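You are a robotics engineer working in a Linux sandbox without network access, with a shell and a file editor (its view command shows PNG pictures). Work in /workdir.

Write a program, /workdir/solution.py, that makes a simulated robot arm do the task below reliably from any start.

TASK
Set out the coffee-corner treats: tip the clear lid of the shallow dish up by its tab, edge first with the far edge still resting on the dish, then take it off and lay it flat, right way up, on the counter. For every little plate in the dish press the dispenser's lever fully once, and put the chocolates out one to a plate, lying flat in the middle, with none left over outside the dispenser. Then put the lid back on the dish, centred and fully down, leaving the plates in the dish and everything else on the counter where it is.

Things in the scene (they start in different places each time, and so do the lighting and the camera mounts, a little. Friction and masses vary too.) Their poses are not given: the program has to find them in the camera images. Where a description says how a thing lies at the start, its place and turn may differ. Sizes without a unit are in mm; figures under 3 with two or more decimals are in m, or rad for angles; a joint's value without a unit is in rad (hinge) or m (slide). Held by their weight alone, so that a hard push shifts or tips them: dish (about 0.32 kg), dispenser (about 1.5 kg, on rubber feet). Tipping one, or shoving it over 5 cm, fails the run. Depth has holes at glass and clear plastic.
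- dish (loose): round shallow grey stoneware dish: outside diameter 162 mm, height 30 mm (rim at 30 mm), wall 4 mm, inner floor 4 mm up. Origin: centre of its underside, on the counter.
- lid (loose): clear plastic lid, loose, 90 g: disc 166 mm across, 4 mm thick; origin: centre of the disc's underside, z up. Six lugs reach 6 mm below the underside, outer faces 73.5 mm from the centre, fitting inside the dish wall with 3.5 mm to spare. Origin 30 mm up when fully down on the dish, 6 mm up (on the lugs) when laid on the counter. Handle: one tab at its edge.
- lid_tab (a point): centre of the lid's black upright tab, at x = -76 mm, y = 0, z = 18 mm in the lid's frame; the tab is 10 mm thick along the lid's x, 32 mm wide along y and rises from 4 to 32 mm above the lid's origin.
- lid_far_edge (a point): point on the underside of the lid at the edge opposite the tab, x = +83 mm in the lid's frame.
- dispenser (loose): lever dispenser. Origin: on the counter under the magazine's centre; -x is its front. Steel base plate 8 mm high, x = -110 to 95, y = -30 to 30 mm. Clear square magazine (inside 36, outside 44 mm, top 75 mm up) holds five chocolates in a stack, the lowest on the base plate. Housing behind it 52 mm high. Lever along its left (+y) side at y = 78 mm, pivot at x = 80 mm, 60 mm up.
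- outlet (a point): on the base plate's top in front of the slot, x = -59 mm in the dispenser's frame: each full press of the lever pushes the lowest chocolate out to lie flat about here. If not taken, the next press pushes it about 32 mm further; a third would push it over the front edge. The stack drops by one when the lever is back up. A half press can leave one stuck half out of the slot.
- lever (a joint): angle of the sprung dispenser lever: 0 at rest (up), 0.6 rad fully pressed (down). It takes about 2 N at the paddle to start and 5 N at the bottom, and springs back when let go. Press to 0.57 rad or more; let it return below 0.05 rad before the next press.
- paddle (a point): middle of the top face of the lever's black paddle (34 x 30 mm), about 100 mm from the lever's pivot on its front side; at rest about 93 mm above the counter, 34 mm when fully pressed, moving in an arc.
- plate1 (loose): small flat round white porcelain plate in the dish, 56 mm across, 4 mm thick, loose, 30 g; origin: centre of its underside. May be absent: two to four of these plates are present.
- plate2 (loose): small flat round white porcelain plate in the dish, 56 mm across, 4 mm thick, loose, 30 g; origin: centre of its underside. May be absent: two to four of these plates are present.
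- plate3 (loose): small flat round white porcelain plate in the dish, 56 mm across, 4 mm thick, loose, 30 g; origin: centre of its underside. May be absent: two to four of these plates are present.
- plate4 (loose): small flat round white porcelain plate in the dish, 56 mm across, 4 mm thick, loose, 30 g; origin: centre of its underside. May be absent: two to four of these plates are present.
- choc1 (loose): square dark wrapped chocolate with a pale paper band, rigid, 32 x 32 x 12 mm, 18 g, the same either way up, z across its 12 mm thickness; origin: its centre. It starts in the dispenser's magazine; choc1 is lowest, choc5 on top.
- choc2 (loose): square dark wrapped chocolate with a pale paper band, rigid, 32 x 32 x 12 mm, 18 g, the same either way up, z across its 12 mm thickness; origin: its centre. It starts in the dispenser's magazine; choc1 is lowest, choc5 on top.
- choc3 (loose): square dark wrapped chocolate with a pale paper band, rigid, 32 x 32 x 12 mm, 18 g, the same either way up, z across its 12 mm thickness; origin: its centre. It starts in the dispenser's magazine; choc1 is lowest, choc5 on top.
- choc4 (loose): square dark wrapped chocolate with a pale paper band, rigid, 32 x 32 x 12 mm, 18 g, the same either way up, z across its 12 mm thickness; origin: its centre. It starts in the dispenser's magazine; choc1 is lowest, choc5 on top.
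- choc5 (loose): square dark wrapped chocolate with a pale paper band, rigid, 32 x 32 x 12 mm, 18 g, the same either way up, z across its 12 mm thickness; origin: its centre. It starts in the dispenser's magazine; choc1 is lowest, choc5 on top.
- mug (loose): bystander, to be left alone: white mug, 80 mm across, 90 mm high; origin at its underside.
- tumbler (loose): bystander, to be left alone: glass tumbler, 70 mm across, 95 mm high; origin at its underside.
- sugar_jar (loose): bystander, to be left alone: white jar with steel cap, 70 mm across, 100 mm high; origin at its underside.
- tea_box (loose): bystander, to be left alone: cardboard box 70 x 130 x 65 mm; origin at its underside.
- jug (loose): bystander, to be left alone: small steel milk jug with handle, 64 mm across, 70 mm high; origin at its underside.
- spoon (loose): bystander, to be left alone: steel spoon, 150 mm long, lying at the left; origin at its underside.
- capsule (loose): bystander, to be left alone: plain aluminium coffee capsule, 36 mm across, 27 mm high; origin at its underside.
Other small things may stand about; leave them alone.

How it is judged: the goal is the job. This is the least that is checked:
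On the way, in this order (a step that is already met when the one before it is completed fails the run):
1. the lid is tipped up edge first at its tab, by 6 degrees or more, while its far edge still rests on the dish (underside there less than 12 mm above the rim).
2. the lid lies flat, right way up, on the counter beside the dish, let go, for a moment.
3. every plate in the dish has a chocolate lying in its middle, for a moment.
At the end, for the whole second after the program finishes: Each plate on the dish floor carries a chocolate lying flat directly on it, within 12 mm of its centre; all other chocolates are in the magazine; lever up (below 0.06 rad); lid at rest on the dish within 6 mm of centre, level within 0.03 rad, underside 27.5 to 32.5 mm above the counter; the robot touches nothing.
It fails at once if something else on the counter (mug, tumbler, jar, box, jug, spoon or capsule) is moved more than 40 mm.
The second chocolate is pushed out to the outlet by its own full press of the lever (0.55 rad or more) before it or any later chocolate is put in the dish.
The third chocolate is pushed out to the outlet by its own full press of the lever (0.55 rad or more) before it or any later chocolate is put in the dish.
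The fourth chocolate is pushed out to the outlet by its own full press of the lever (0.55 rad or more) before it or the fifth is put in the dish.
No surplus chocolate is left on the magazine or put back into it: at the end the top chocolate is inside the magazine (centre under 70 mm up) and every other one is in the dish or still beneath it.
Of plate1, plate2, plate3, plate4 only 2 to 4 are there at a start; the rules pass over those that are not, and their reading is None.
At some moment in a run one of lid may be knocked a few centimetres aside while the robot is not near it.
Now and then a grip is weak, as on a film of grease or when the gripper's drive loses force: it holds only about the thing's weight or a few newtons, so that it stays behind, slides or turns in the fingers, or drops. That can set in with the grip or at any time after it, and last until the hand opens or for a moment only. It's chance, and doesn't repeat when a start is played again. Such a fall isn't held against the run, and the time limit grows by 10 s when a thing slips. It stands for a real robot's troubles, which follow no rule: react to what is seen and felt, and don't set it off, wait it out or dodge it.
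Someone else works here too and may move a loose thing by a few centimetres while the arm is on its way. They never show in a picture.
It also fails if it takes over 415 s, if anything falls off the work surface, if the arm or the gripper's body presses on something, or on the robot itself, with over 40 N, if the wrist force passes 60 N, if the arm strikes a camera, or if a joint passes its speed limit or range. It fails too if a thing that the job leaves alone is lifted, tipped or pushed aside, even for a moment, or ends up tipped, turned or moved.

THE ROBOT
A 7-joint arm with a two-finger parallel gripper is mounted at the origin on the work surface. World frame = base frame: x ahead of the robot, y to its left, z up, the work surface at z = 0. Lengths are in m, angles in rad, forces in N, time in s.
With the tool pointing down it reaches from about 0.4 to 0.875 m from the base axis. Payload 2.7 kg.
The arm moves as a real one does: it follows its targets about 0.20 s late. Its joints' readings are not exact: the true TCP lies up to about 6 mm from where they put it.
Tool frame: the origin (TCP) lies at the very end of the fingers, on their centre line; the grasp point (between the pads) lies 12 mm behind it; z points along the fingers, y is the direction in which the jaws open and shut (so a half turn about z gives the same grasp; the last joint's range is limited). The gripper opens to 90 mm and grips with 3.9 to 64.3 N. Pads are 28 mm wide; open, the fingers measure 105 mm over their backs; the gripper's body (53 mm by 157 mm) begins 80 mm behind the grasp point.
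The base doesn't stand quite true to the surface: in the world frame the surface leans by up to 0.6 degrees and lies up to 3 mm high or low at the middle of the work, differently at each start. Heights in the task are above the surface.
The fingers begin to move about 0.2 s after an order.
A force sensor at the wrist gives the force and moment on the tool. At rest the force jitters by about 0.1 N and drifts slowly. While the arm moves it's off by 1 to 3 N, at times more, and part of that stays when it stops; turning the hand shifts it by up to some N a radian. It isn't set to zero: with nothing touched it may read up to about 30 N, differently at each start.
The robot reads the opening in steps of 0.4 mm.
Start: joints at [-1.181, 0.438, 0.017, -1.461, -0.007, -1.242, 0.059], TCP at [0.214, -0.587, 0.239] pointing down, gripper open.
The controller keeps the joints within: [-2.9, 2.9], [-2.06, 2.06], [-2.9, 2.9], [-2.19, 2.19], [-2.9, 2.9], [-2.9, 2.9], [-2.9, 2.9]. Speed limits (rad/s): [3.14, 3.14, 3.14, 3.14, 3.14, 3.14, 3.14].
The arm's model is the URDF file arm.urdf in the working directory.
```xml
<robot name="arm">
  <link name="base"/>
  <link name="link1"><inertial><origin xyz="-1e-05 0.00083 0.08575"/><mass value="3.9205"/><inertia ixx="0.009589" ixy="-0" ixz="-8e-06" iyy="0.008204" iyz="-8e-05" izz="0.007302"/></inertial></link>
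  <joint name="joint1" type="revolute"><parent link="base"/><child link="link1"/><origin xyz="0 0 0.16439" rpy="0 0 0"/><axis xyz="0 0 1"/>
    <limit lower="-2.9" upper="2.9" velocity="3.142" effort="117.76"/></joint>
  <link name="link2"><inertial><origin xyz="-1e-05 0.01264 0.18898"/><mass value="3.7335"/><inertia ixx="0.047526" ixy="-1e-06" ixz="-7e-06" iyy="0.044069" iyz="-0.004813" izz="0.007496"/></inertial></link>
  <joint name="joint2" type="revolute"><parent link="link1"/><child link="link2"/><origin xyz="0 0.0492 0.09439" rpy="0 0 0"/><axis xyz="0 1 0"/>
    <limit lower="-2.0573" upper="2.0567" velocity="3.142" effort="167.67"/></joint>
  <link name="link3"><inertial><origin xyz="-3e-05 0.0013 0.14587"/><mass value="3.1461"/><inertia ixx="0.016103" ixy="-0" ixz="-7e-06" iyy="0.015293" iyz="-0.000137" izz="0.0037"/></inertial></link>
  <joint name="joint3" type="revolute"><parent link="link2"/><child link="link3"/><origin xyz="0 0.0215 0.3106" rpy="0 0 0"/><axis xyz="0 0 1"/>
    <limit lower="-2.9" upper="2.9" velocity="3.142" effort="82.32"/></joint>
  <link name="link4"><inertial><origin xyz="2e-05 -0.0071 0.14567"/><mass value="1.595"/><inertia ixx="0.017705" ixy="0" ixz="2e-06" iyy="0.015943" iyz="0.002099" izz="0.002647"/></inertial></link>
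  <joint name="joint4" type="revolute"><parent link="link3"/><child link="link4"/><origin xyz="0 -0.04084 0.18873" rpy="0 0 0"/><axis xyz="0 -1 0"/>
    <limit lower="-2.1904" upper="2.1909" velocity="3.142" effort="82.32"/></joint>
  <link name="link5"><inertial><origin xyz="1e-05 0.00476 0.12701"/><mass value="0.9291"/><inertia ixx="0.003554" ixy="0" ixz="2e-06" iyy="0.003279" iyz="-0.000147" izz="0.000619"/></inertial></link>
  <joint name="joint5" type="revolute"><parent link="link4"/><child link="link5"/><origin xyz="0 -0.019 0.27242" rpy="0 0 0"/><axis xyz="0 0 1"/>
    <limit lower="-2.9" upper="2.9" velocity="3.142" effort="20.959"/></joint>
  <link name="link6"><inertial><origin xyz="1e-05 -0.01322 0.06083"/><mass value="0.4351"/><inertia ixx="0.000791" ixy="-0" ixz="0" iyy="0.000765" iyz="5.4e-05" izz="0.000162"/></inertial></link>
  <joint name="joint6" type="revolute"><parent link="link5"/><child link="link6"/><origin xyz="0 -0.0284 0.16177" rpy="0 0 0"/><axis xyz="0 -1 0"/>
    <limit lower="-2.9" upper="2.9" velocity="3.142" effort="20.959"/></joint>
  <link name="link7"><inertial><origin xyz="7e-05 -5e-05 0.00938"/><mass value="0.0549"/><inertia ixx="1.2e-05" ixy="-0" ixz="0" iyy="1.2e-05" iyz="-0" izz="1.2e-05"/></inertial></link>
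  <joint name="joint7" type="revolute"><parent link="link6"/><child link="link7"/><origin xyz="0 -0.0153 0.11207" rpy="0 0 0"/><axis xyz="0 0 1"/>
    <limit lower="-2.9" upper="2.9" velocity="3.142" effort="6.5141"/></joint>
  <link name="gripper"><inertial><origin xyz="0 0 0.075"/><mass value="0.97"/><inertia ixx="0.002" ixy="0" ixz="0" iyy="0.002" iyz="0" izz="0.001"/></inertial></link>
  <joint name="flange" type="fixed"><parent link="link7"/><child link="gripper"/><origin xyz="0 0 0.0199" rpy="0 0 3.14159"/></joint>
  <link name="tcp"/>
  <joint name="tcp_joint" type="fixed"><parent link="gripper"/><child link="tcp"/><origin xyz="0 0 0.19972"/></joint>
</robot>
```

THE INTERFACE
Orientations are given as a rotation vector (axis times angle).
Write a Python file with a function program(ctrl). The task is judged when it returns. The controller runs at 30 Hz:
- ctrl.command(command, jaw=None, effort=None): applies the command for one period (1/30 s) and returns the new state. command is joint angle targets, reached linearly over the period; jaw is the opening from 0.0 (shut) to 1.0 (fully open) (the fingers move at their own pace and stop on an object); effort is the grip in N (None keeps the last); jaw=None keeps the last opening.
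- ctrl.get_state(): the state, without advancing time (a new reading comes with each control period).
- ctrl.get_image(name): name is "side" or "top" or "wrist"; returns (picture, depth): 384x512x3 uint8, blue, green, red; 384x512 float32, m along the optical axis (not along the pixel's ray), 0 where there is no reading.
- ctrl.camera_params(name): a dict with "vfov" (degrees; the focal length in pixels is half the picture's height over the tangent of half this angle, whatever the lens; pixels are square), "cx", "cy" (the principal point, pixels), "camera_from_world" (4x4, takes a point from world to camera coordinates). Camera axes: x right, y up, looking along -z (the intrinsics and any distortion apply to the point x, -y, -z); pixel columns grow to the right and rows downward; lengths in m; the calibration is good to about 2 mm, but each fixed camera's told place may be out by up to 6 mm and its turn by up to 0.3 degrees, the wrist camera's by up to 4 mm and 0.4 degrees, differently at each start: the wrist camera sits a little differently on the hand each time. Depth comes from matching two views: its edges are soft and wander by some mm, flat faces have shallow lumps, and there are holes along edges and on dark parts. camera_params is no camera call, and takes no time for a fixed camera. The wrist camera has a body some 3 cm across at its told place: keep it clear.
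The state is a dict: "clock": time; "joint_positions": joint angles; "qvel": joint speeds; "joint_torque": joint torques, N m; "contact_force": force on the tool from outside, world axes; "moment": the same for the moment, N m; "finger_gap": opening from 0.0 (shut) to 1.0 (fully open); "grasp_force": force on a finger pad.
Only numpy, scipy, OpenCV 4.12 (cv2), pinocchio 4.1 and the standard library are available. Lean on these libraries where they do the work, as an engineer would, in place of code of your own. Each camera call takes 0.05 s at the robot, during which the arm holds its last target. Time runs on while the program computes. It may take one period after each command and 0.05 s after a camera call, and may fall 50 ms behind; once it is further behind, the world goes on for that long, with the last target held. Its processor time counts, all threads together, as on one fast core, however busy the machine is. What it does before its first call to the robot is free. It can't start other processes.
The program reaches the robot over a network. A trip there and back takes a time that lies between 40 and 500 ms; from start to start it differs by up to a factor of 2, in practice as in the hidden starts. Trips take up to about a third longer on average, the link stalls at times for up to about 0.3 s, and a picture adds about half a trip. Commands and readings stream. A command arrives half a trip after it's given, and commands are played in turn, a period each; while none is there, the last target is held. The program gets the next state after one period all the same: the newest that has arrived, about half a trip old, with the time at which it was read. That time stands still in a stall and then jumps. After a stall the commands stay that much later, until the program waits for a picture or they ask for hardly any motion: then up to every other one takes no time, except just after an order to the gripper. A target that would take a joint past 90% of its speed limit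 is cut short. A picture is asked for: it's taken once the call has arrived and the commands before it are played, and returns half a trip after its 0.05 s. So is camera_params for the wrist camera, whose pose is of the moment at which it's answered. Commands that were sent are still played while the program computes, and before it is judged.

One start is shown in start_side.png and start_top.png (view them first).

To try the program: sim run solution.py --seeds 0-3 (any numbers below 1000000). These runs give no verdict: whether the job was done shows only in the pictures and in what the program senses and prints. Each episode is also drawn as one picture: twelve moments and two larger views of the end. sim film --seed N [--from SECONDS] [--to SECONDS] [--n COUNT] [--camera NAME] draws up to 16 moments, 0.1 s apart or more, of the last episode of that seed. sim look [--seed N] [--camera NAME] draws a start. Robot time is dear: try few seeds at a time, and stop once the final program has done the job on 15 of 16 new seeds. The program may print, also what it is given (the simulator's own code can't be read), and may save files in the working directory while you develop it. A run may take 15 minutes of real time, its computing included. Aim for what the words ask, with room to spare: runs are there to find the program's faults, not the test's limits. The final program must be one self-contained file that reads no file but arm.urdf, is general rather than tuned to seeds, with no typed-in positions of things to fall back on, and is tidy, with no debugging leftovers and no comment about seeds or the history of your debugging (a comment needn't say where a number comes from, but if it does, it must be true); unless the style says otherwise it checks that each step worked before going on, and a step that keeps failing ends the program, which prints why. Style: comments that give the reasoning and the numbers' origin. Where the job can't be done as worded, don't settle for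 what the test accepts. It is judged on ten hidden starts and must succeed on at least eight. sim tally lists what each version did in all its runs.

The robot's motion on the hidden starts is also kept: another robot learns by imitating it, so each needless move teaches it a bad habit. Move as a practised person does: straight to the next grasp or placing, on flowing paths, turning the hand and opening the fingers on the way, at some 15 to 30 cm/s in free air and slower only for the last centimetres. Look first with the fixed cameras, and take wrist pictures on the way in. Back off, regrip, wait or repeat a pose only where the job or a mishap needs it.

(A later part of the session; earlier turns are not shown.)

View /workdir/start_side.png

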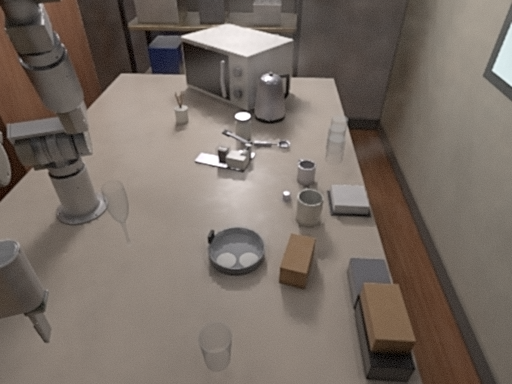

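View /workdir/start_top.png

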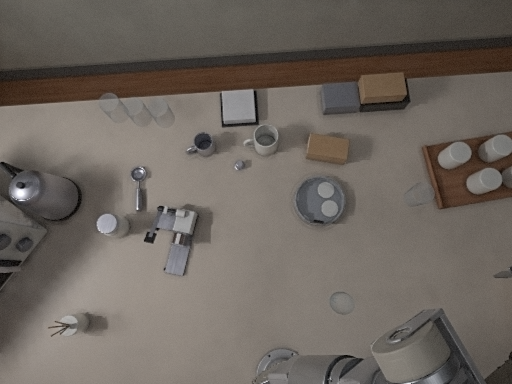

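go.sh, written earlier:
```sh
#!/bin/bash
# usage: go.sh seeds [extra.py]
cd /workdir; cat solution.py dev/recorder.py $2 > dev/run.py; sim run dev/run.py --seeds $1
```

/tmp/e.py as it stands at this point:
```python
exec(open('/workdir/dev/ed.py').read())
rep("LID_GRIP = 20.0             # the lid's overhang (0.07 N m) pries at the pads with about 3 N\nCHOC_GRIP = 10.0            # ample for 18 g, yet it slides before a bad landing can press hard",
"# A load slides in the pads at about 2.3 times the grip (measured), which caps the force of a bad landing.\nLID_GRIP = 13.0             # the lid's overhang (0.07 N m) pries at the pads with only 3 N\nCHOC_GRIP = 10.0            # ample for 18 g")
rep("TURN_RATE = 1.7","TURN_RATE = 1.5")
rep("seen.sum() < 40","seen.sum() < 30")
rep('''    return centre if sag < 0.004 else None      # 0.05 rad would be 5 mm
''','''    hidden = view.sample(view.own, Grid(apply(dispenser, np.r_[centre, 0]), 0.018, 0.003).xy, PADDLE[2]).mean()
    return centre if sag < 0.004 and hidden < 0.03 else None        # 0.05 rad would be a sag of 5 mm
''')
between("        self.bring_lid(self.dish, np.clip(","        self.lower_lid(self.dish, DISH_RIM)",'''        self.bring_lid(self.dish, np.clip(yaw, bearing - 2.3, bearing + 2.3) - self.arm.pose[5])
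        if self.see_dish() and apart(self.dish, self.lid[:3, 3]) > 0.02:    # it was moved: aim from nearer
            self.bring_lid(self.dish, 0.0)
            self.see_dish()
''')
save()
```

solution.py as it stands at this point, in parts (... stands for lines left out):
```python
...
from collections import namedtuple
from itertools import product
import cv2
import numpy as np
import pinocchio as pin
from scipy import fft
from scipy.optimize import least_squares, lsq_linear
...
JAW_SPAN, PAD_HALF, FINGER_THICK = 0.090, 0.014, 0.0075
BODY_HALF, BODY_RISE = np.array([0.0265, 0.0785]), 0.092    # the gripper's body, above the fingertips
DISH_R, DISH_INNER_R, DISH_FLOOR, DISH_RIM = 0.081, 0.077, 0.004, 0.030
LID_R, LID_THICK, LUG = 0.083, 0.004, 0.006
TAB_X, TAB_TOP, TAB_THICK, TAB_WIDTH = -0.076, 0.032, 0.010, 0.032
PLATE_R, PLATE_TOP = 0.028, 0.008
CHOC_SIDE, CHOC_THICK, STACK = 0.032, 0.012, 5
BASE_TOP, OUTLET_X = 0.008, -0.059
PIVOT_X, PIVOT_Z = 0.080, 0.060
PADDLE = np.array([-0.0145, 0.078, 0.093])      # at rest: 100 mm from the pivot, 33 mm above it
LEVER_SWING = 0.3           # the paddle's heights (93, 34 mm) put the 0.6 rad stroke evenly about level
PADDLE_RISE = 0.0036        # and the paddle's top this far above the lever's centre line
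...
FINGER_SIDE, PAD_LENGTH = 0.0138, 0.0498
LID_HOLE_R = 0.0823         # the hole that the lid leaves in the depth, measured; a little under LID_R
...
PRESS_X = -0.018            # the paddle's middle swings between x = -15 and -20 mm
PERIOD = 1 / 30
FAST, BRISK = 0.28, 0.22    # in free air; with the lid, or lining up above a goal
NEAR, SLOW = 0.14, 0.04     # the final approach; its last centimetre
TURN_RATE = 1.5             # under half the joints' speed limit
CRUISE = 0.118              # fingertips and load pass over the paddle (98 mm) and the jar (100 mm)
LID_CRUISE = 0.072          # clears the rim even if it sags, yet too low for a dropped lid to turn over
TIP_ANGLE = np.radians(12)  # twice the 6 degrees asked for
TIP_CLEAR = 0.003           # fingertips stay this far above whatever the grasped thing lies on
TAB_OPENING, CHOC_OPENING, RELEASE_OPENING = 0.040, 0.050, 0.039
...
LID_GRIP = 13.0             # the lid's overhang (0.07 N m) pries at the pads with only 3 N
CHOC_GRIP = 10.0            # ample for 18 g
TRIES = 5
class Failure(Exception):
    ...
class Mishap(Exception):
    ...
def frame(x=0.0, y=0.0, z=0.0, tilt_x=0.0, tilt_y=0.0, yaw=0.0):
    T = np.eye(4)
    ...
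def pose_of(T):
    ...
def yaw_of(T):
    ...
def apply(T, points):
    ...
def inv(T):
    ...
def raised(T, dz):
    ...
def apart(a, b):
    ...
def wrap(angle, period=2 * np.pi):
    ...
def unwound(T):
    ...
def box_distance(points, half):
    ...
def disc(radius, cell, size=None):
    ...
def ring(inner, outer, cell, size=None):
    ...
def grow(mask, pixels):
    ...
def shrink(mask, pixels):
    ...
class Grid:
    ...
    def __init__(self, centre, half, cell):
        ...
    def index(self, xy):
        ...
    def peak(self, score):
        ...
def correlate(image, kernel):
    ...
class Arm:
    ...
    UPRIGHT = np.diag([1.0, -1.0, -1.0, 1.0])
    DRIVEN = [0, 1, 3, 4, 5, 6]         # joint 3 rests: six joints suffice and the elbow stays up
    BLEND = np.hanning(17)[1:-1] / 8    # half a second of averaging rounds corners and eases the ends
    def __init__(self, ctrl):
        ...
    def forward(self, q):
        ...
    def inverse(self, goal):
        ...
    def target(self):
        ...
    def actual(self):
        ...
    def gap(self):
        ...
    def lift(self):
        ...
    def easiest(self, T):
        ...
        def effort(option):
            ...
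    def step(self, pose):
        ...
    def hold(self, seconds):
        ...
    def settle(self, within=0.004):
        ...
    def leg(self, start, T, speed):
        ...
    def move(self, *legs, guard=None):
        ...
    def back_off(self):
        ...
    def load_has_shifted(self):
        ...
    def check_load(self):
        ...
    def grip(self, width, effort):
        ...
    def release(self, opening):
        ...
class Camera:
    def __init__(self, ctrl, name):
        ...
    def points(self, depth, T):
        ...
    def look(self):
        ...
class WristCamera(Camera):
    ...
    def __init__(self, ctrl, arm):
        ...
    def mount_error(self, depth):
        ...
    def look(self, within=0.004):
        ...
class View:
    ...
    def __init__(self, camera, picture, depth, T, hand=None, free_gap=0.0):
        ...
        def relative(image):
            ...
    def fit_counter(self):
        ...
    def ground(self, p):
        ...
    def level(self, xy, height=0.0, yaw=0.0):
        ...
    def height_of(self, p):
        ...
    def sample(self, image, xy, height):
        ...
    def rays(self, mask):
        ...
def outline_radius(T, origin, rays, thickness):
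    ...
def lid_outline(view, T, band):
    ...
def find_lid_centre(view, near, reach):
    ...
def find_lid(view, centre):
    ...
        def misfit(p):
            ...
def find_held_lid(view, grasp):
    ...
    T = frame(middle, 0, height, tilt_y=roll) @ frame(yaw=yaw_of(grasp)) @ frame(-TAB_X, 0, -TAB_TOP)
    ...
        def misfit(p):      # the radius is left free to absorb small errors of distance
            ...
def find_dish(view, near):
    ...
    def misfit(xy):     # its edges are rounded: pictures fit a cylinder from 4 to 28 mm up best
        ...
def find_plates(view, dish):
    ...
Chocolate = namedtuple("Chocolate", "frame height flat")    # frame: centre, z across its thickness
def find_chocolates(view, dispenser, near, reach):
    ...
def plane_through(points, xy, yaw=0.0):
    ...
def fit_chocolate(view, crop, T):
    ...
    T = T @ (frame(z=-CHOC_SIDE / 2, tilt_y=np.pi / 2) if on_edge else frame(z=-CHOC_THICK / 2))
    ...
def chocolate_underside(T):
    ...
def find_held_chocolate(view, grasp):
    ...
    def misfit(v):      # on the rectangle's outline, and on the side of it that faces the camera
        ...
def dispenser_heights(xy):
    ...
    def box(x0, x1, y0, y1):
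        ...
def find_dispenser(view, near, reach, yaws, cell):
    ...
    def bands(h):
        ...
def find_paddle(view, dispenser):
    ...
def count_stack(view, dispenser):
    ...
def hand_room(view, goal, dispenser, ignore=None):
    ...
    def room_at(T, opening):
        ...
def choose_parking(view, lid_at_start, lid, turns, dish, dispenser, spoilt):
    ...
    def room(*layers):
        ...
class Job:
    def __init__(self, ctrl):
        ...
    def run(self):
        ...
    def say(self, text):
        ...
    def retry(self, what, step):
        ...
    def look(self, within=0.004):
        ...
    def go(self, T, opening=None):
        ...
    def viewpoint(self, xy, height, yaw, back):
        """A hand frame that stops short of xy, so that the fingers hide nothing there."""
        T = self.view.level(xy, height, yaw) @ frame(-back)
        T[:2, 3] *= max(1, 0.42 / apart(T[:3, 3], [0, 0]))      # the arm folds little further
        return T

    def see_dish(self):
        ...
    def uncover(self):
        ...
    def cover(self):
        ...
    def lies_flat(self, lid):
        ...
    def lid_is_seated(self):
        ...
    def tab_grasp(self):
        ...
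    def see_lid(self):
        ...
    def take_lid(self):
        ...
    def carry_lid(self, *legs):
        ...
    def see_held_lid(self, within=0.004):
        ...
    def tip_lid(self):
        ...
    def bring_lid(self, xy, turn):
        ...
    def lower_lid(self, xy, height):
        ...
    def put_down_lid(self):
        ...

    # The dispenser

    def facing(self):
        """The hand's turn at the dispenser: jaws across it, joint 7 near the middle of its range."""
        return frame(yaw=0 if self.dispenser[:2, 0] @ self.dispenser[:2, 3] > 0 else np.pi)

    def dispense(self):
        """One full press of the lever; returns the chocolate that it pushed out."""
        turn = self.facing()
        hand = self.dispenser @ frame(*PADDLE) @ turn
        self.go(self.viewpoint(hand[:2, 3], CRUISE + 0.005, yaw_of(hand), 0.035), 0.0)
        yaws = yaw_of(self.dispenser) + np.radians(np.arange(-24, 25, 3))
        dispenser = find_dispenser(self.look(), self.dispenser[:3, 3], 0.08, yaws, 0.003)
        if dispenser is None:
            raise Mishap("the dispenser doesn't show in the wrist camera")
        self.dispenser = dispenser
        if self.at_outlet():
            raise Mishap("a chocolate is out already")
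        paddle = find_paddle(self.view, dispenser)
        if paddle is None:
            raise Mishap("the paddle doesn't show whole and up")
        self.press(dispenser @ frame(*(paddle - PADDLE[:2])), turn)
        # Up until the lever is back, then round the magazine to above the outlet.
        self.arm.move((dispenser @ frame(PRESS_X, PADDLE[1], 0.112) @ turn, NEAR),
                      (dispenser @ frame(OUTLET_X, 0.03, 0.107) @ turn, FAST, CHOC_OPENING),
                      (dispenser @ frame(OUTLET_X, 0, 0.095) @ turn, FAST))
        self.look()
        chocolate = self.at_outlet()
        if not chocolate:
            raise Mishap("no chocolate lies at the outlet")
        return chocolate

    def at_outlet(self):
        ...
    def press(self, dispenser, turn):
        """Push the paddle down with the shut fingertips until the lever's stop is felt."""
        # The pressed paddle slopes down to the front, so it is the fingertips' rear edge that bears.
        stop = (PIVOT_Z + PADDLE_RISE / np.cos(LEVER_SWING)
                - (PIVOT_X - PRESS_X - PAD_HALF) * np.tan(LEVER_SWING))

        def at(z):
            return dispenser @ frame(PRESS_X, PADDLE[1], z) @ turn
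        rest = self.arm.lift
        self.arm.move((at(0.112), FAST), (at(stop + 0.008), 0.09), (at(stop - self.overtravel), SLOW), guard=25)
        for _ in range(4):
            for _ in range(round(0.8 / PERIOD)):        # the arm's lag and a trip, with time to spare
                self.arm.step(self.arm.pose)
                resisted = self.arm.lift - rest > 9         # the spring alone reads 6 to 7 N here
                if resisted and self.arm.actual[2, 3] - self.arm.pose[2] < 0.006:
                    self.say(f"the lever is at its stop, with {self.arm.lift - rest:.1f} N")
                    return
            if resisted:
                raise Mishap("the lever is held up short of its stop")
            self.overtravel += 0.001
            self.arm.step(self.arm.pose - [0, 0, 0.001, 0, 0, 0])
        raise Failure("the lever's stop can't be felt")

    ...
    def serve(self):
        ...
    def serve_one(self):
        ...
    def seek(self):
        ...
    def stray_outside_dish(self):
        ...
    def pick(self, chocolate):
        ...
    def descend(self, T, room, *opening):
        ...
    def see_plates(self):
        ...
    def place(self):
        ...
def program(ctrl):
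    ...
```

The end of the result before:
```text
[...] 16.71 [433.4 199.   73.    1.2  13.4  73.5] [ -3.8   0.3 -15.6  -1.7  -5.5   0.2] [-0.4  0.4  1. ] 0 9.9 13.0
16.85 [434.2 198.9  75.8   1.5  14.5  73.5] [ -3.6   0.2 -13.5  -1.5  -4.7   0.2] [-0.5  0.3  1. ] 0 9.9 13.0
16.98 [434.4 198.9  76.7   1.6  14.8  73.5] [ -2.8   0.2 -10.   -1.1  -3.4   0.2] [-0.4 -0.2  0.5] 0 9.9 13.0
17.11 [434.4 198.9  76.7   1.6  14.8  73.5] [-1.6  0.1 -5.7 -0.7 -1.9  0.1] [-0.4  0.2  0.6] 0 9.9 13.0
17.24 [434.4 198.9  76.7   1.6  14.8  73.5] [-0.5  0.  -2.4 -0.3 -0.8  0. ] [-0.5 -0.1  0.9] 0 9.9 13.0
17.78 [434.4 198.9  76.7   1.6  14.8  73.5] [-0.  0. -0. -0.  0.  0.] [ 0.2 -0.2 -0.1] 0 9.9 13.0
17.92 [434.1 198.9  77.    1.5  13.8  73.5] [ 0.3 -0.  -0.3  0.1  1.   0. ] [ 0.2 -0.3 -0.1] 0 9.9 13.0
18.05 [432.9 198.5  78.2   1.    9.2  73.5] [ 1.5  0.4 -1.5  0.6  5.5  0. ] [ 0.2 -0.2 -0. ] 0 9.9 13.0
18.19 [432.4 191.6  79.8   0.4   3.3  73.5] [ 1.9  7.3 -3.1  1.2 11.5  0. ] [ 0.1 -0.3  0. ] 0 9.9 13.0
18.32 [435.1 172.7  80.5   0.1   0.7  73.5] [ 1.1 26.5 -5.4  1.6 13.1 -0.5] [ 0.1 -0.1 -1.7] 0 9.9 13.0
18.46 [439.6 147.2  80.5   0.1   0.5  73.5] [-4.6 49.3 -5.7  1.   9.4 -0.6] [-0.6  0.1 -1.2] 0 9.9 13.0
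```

```bash
cd /workdir && sed -n 1074,1084p solution.py && python3 - <<'E'
exec(open('/workdir/dev/ed.py').read())
rep('''                resisted = self.arm.lift - rest > 9         # the spring alone reads 6 to 7 N here
                if resisted and self.arm.actual[2, 3] - self.arm.pose[2] < 0.006:
                    self.say(f"the lever is at its stop, with {self.arm.lift - rest:.1f} N")
''','''                force = self.arm.lift - rest
                resisted = force > 9            # the spring alone reads 6 to 7 N here
                if resisted and self.arm.actual[2, 3] - self.arm.pose[2] < 0.006:
                    self.say(f"the lever is at its stop, with {force:.1f} N")
''')
rep('''        self.arm.move((at(0.112), FAST), (at(stop + 0.008), 0.09), (at(stop - self.overtravel), SLOW), guard=25)
''','''        self.arm.move((at(0.112), FAST), (at(stop + 0.008), 0.09), (at(stop - self.overtravel), SLOW),
                      guard=25)
''')
save()
E
awk 'length>110 {print FILENAME": "FNR": "length}' solution.py; sed -n 1,75p solution.py | grep -n "" | sed -n 36,55p; md5sum solution.py; sim run solution.py --seeds 100-103
```

```text
        stop = (PIVOT_Z + PADDLE_RISE / np.cos(LEVER_SWING)
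                - (PIVOT_X - PRESS_X - PAD_HALF) * np.tan(LEVER_SWING))

        def at(z):
            return dispenser @ frame(PRESS_X, PADDLE[1], z) @ turn
        rest = self.arm.lift
        self.arm.move((at(0.112), FAST), (at(stop + 0.008), 0.09), (at(stop - self.overtravel), SLOW), guard=25)
        for _ in range(4):
            for _ in range(round(0.8 / PERIOD)):        # the arm's lag and a trip, with time to spare
                self.arm.step(self.arm.pose)
                resisted = self.arm.lift - rest > 9         # the spring alone reads 6 to 7 N here
36:PADDLE_RISE = 0.0036        # and the paddle's top this far above the lever's centre line
37:
38:# The fingers as the wrist camera's depth shows them, checked by touching the counter.
39:FINGER_SIDE, PAD_LENGTH = 0.0138, 0.0498
40:LID_HOLE_R = 0.0823         # the hole that the lid leaves in the depth, measured; a little under LID_R
41:
42:# Motion.
43:PRESS_X = -0.018            # the paddle's middle swings between x = -15 and -20 mm
44:PERIOD = 1 / 30
45:FAST, BRISK = 0.28, 0.22    # in free air; with the lid, or lining up above a goal
46:NEAR, SLOW = 0.14, 0.04     # the final approach; its last centimetre
47:TURN_RATE = 1.5             # under half the joints' speed limit
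48:CRUISE = 0.118              # fingertips and load pass over the paddle (98 mm) and the jar (100 mm)
49:LID_CRUISE = 0.072          # clears the rim even if it sags, yet too low for a dropped lid to turn over
50:TIP_ANGLE = np.radians(12)  # twice the 6 degrees asked for
51:TIP_CLEAR = 0.003           # fingertips stay this far above whatever the grasped thing lies on
52:TAB_OPENING, CHOC_OPENING, RELEASE_OPENING = 0.040, 0.050, 0.039
53:# A load slides in the pads at about 2.3 times the grip (measured), which caps the force of a bad landing.
54:LID_GRIP = 13.0             # the lid's overhang (0.07 N m) pries at the pads with only 3 N
55:CHOC_GRIP = 10.0            # ample for 18 g
fc56ae5f92b339e6c8f891019d989f7b  solution.py
seed 100: ran (65.48 s, 0.8 s of it while the program computed)
  peaks (forces smoothed over 0.04 s; joint_speed as a share of its limit): {'wrist_N': 13.78, 'joint_speed': 0.31}; upsets: ['lid knocked at 20.6 s']
  printed:
       9.4 s  the lid is tipped by 12.5 degrees, its far edge -1.7 mm from the rim's height
      13.8 s  the lid lies on the counter
      17.9 s  the lever is at its stop, with 9.6 N
      31.3 s  the lever is at its stop, with 11.4 N
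      44.6 s  the lever is at its stop, with 10.6 N
      64.1 s  the lid is 0.7 mm off centre and 29.8 mm up
      64.1 s  done: 3 chocolates served and the lid back on
seed 101: ran (51.63 s, 0.82 s of it while the program computed)
  peaks (forces smoothed over 0.04 s; joint_speed as a share of its limit): {'wrist_N': 17.82, 'joint_speed': 0.4}; upsets: ['lid knocked at 34.5 s']
  printed:
       8.2 s  the lid is tipped by 12.1 degrees, its far edge -1.7 mm from the rim's height
      12.8 s  the lid lies on the counter
      17.4 s  the lever is at its stop, with 12.3 N
      31.2 s  the lever is at its stop, with 10.5 N
      50.3 s  the lid is 1.2 mm off centre and 30.0 mm up
      50.3 s  done: 2 chocolates served and the lid back on
seed 102: ran (23.48 s, 0.68 s of it while the program computed)
  peaks (forces smoothed over 0.04 s; joint_speed as a share of its limit): {'wrist_N': 2.29, 'joint_speed': 0.4}
  printed:
       9.9 s  the lid is tipped by 12.5 degrees, its far edge -0.6 mm from the rim's height
      14.6 s  the lid lies on the counter
      17.3 s  serving a chocolate: the paddle doesn't show whole and up
      18.5 s  serving a chocolate: the paddle doesn't show whole and up
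      19.7 s  serving a chocolate: the paddle doesn't show whole and up
      20.9 s  serving a chocolate: the paddle doesn't show whole and up
      22.1 s  serving a chocolate: the paddle doesn't show whole and up
    Stopped: serving a chocolate failed 5 times; the last time, the paddle doesn't show whole and up.
seed 103: ran (56.54 s, 0.69 s of it while the program computed)
  peaks (forces smoothed over 0.04 s; joint_speed as a share of its limit): {'wrist_N': 14.34, 'joint_speed': 0.27}; upsets: ['lid knocked at 37.7 s']
  printed:
       8.7 s  the lid is tipped by 12.4 degrees, its far edge -1.8 mm from the rim's height
      13.6 s  the lid lies on the counter
      20.0 s  the lever is at its stop, with 10.9 N
      34.1 s  the lever is at its stop, with 10.6 N
      55.1 s  the lid is 1.5 mm off centre and 29.8 mm up
      55.1 s  done: 2 chocolates served and the lid back on
seed 100 drawn, picture: /workdir/pics/film_34_100.png
seed 101 drawn, picture: /workdir/pics/film_34_101.png
seed 102 drawn, picture: /workdir/pics/film_34_102.png
seed 103 drawn, picture: /workdir/pics/film_34_103.png
4 run
```

```bash
cd /workdir && dev/go.sh 102; cat dev/off.py dev/show.py
```

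View /workdir/pics/film_34_102.png

```text
seed 102: ran (23.42 s, 0.34 s of it while the program computed)
  peaks (forces smoothed over 0.04 s; joint_speed as a share of its limit): {'wrist_N': 6.22, 'joint_speed': 0.4}
  printed:
    mount error [ 1.29  0.65 -2.67]
       9.5 s  the lid is tipped by 12.5 degrees, its far edge -1.3 mm from the rim's height
      14.3 s  the lid lies on the counter
      17.2 s  serving a chocolate: the paddle doesn't show whole and up
      18.4 s  serving a chocolate: the paddle doesn't show whole and up
      19.6 s  serving a chocolate: the paddle doesn't show whole and up
      20.8 s  serving a chocolate: the paddle doesn't show whole and up
      22.0 s  serving a chocolate: the paddle doesn't show whole and up
    Stopped: serving a chocolate failed 5 times; the last time, the paddle doesn't show whole and up.
    log 310600
seed 102 drawn, picture: /workdir/pics/film_35_102.png
1 run
import sys,os,time; os.chdir('/workdir'); sys.path[:0]=['/workdir','/workdir/dev']
from common import cmap,plot,fk,pickle
import solution as S
from solution import *
np.set_printoptions(precision=4,suppress=True,linewidth=170)
class Fake:
    def __init__(s,p): s.p=p
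    def camera_params(s,n): return s.p
def cam_from(K):
    return Camera(Fake(dict(vfov=np.degrees(2*np.arctan(192/K[0,0])),cx=-K[0,2],cy=-K[1,2],camera_from_world=np.eye(4))),'x')
def view(v):
    c=cam_from(v['K']);c.mount=v['mount'];return View(c,v['picture'],v['depth'],v['T'],v['hand'],v.get('free_gap',0.))
def load(k): return pickle.load(open(f'data/run_{k}.pkl','rb'))
def timed(f,*a):
    t=time.process_time();r=f(*a);print('   [%s %.0f ms]'%(f.__name__,1e3*(time.process_time()-t)),end=' ');return r
def P(T): return None if T is None else np.round(pose_of(T)*[1e3,1e3,1e3,57.3,57.3,57.3],1)
import sys; sys.path.insert(0,'/workdir/dev')
from off import *
L=load(sys.argv[1]);V=L['views']
idx=[int(a) for a in sys.argv[2].split(',')] if len(sys.argv)>2 else range(len(V))
I=[]
for i in idx:
    im=V[i]['picture'].copy();cv2.putText(im,f"{i} {V[i]['clock']:.1f}",(5,375),0,0.8,(0,255,255),2);I.append(im if len(idx)<=9 else cv2.resize(im,(384,288),interpolation=cv2.INTER_AREA))
n=3 if len(idx)<=9 else 5
while len(I)%n: I.append(0*I[0])
cv2.imwrite('/tmp/a.png',np.vstack([np.hstack(I[k:k+n]) for k in range(0,len(I),n)]))
St=L['steps'];t=np.array([s[2]['clock'] for s in St]);M=np.array([fk(s[2]['joint_positions'])[:3,3] for s in St]);F=np.array([s[2]['contact_force'] for s in St]);F-=F[0]
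sp=np.linalg.norm(np.gradient(M,axis=0),axis=1)/np.maximum(np.gradient(t),0.02)
plot([[(t,M[:,2])],[(t,sp)],[(t,F[:,2])],[(t,np.array([s[2]['finger_gap']*90 for s in St])),(t,np.array([s[2]['grasp_force'] for s in St]))]],W=1800)
```

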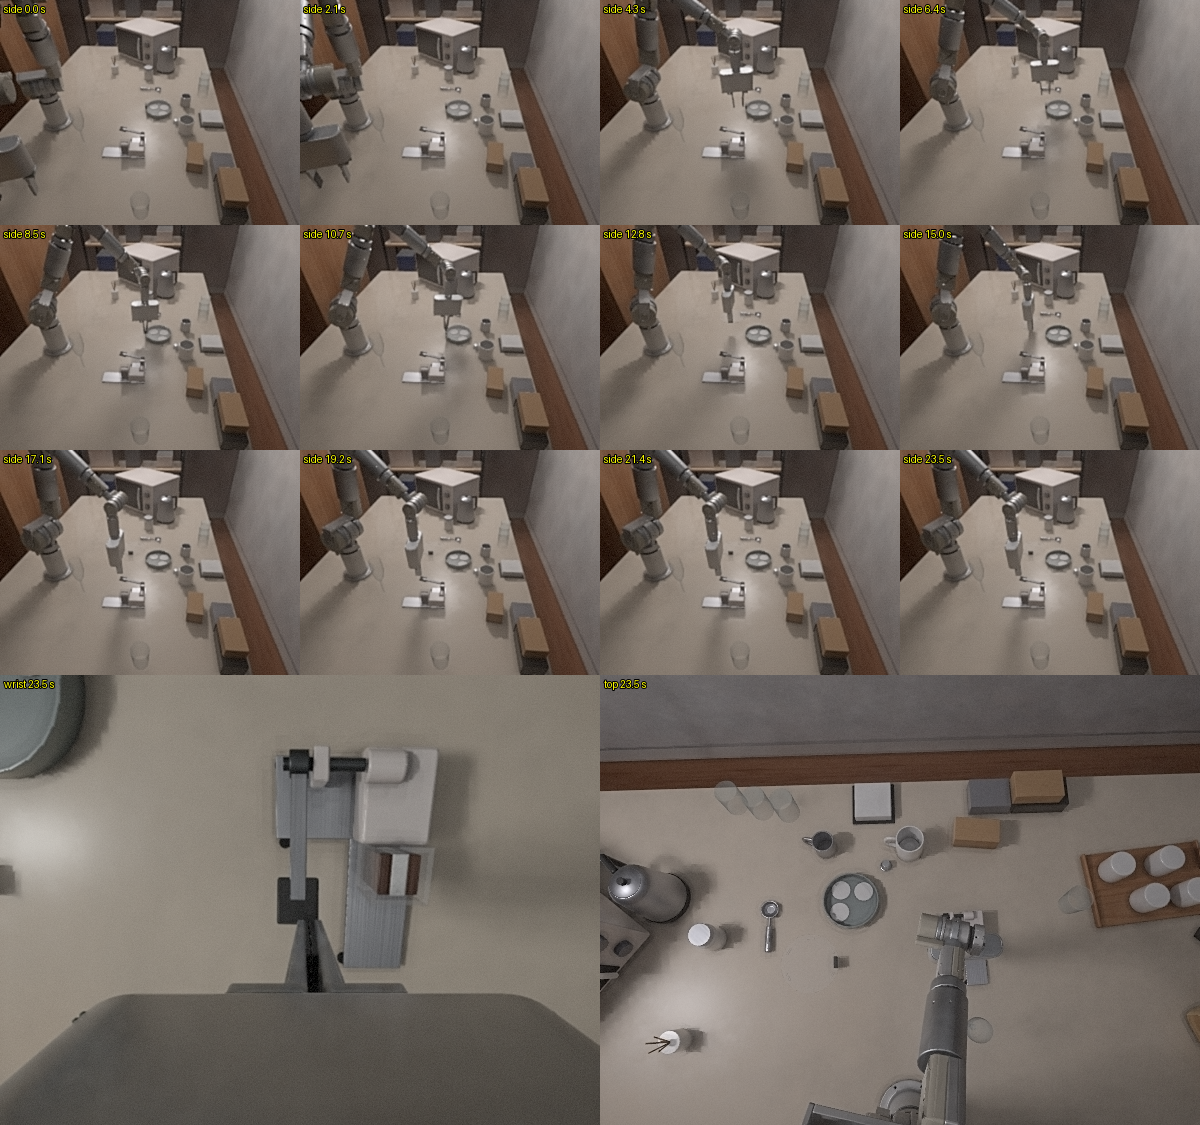

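```bash
cd /workdir && python3 - <<'E'
import sys; sys.path.insert(0,'dev')
from off import *
import glob
L=load(310600);V=L['views'];print(P(V[-1]['mount']), V[-1]['mount'][:3,3])
for f in sorted(glob.glob('data/run_*.pkl')):
    L=pickle.load(open(f,'rb'));V=L['views']
    v0=view(V[0]);d=find_dispenser(v0,np.array([.55,0]),.55,np.radians(np.arange(-180,180,10)),0.006)
    print(f,P(d),'paddle r %.3f outlet r %.3f'%(apart(apply(d,PADDLE),[0,0]),apart(apply(d,[OUTLET_X,0,0]),[0,0])))
L=load(310600);V=L['views'];v=view(V[-1]);print(P(v.hand))
d=find_dispenser(v,v.hand[:3,3],0.12,np.radians(np.arange(-60,60,3)),0.003);print(P(d),apply(inv(v.hand),apply(d,PADDLE)))
E
```

```text
[ 75.1   6.  183.   -0.   14.9 -90. ] [0.0751 0.006  0.183 ]
data/run_293770.pkl [472.  168.    3.1   0.4  -0.4  10. ] paddle r 0.505 outlet r 0.443
data/run_303391.pkl [ 478.  -270.    -0.4   -0.2   -0.   -10. ] paddle r 0.514 outlet r 0.494
data/run_309423.pkl [ 496.  -336.     2.2    0.3   -0.2  -20. ] paddle r 0.571 outlet r 0.542
data/run_310059.pkl [ 466.  -354.     1.     0.     0.4  -10. ] paddle r 0.541 outlet r 0.533
data/run_310437.pkl [442.  264.    0.6   0.1   0.5  -0. ] paddle r 0.548 outlet r 0.465
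data/run_310600.pkl [ 436.  -198.    -0.2    0.4   -0.1    0. ] paddle r 0.438 outlet r 0.426
data/run_311715.pkl [490.  216.   -4.   -0.1  -0.4 -10. ] paddle r 0.571 outlet r 0.488
data/run_312308.pkl [526.  306.   -6.4   0.4   0.1 -20. ] paddle r 0.662 outlet r 0.573
data/run_313512.pkl [538.  114.   -0.8  -0.   -0.5 -10. ] paddle r 0.570 outlet r 0.496
data/run_318917.pkl [ 550.  -276.     3.9    0.3    0.    10. ] paddle r 0.560 outlet r 0.569
data/run_319809.pkl [490.  294.   -0.8  -0.2   0.3  10. ] paddle r 0.592 outlet r 0.517
data/run_335869.pkl [ 586.  -150.     3.2   -0.1    0.2  -10. ] paddle r 0.590 outlet r 0.546
data/run_346453.pkl [ 496.  -372.    -5.1    0.3    0.4   10. ] paddle r 0.556 outlet r 0.581
data/run_347619.pkl [ 568.  -318.     0.6   -0.     0.3  -10. ] paddle r 0.616 outlet r 0.596
[ 400.  -128.1  119.8   -0.     0.1   -0. ]
[ 433.  -203.1   -3.1   -0.1    0.1   -0. ] [ 0.0186  0.0031 -0.03  ]
```

```bash
cd /workdir && python3 - <<'E'
exec(open('/workdir/dev/ed.py').read())
rep('''max(1, 0.42 / apart(T[:3, 3], [0, 0]))      # the arm folds little further''','''max(1, 0.40 / apart(T[:3, 3], [0, 0]))      # the arm folds no further''')
between('''    def dispense(self):''','''        # Up until the lever is back''','''    def see_paddle(self):
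        """Look at the dispenser from just short of its paddle; from higher up if that doesn't show whole."""
        for higher in (0.005, 0.05, 0.09):
            hand = self.dispenser @ frame(*PADDLE) @ self.facing()
            self.go(self.viewpoint(hand[:2, 3], CRUISE + higher, yaw_of(hand), 0.035), 0.0)
            yaws = yaw_of(self.dispenser) + np.radians(np.arange(-24, 25, 3))
            dispenser = find_dispenser(self.look(), self.dispenser[:3, 3], 0.08, yaws, 0.003)
            if dispenser is None:
                continue
            self.dispenser = dispenser
            if self.at_outlet():
                raise Mishap("a chocolate is out already")
            paddle = find_paddle(self.view, dispenser)
            if paddle is not None:
                return paddle
        raise Mishap("the dispenser doesn't show with its lever up")

    def dispense(self):
        """One full press of the lever; returns the chocolate that it pushed out."""
        paddle = self.see_paddle()
        dispenser, turn = self.dispenser, self.facing()
        self.press(dispenser @ frame(*(paddle - PADDLE[:2])), turn)
''')
save()
E
python3 - <<'E'
import sys; sys.path.insert(0,'/workdir/dev')
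from off import *
import glob
for f in sorted(glob.glob('data/run_*.pkl')):
    L=pickle.load(open(f,'rb'));V=L['views'];St=L['steps']
    out=[]
    for x in V[1:]:
        p,o,s=St[x['i']-1]
        if o==0 and s['finger_gap']<0.02 and p[2]>0.1:
            v=view(x);d=find_dispenser(v,v.hand[:3,3],0.14,yaw_of(v.hand)+np.radians(np.arange(-24,25,3)),0.003)
            if d is None: out.append(None);continue
            q=apply(inv(d), v.points[v.solid & (v.height > 0.083) & (v.height < 0.103)]);c=PADDLE[:2]
            for _ in range(6):
                on = box_distance(q[:, :2] - c, [0.0165, 0.015]) < 0.002; c=q[on,:2].mean(0)
            sag = np.median(PADDLE[2] - (q[on, 0] - PADDLE[0]) * np.tan(LEVER_SWING) - q[on, 2])
            out.append((int(on.sum()),round(1e3*float(sag),1),round(1e3*float(apply(inv(v.hand),apply(d,np.r_[c,0]))[0])),find_paddle(v,d) is not None))
    print(f,out)
E
```

```text
data/run_293770.pkl [(1542, -0.2, 32, True), (1583, 0.2, 35, True), (1601, 0.1, 35, True), (1600, 0.0, 35, True)]
data/run_303391.pkl [(1520, -0.2, 55, True), (882, -0.5, 8, False), (1570, -0.6, 49, True)]
data/run_309423.pkl [(1402, -0.7, 22, False), (1434, -0.1, 33, True), (1422, -0.3, 33, True), (1456, -0.2, 34, True)]
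data/run_310059.pkl [(1516, -1.2, 37, True), (1505, -0.5, 34, True), (1519, -1.0, 36, True)]
data/run_310437.pkl [(1634, -0.7, 45, True), (1626, -0.4, 36, True), None, (1623, -0.7, 36, True)]
data/run_310600.pkl [(1144, 0.5, 19, False), (1327, -0.9, 20, False), (1360, -1.0, 21, False), (1222, -0.3, 21, False), (1212, -0.2, 20, False)]
data/run_311715.pkl [(639, -0.4, 11, False), (1670, -0.9, 38, True), (1836, -0.3, 82, True), (1580, -1.1, 17, True), (1705, -0.4, 59, True)]
data/run_312308.pkl [(1633, -0.6, 36, True), (1566, -0.2, 37, True), (1572, -0.2, 34, True)]
data/run_313512.pkl [(1594, -0.4, 38, True), (1567, -1.1, 34, True), (1578, -1.1, 35, True), (1571, -1.3, 34, True)]
data/run_318917.pkl [(1405, -0.1, 25, True), (1503, 0.1, 29, True), (1523, 0.2, 29, True)]
data/run_319809.pkl []
data/run_335869.pkl [(1456, -0.4, 24, True), (1518, -1.3, 36, True), (1528, -0.5, 36, True)]
data/run_346453.pkl [(799, 0.3, -9, False), (1423, -0.0, 8, True), (1472, -0.9, 23, True)]
data/run_347619.pkl [(1508, -0.5, 28, True), (1480, -0.7, 34, True), None, (1472, -0.6, 34, True)]
```

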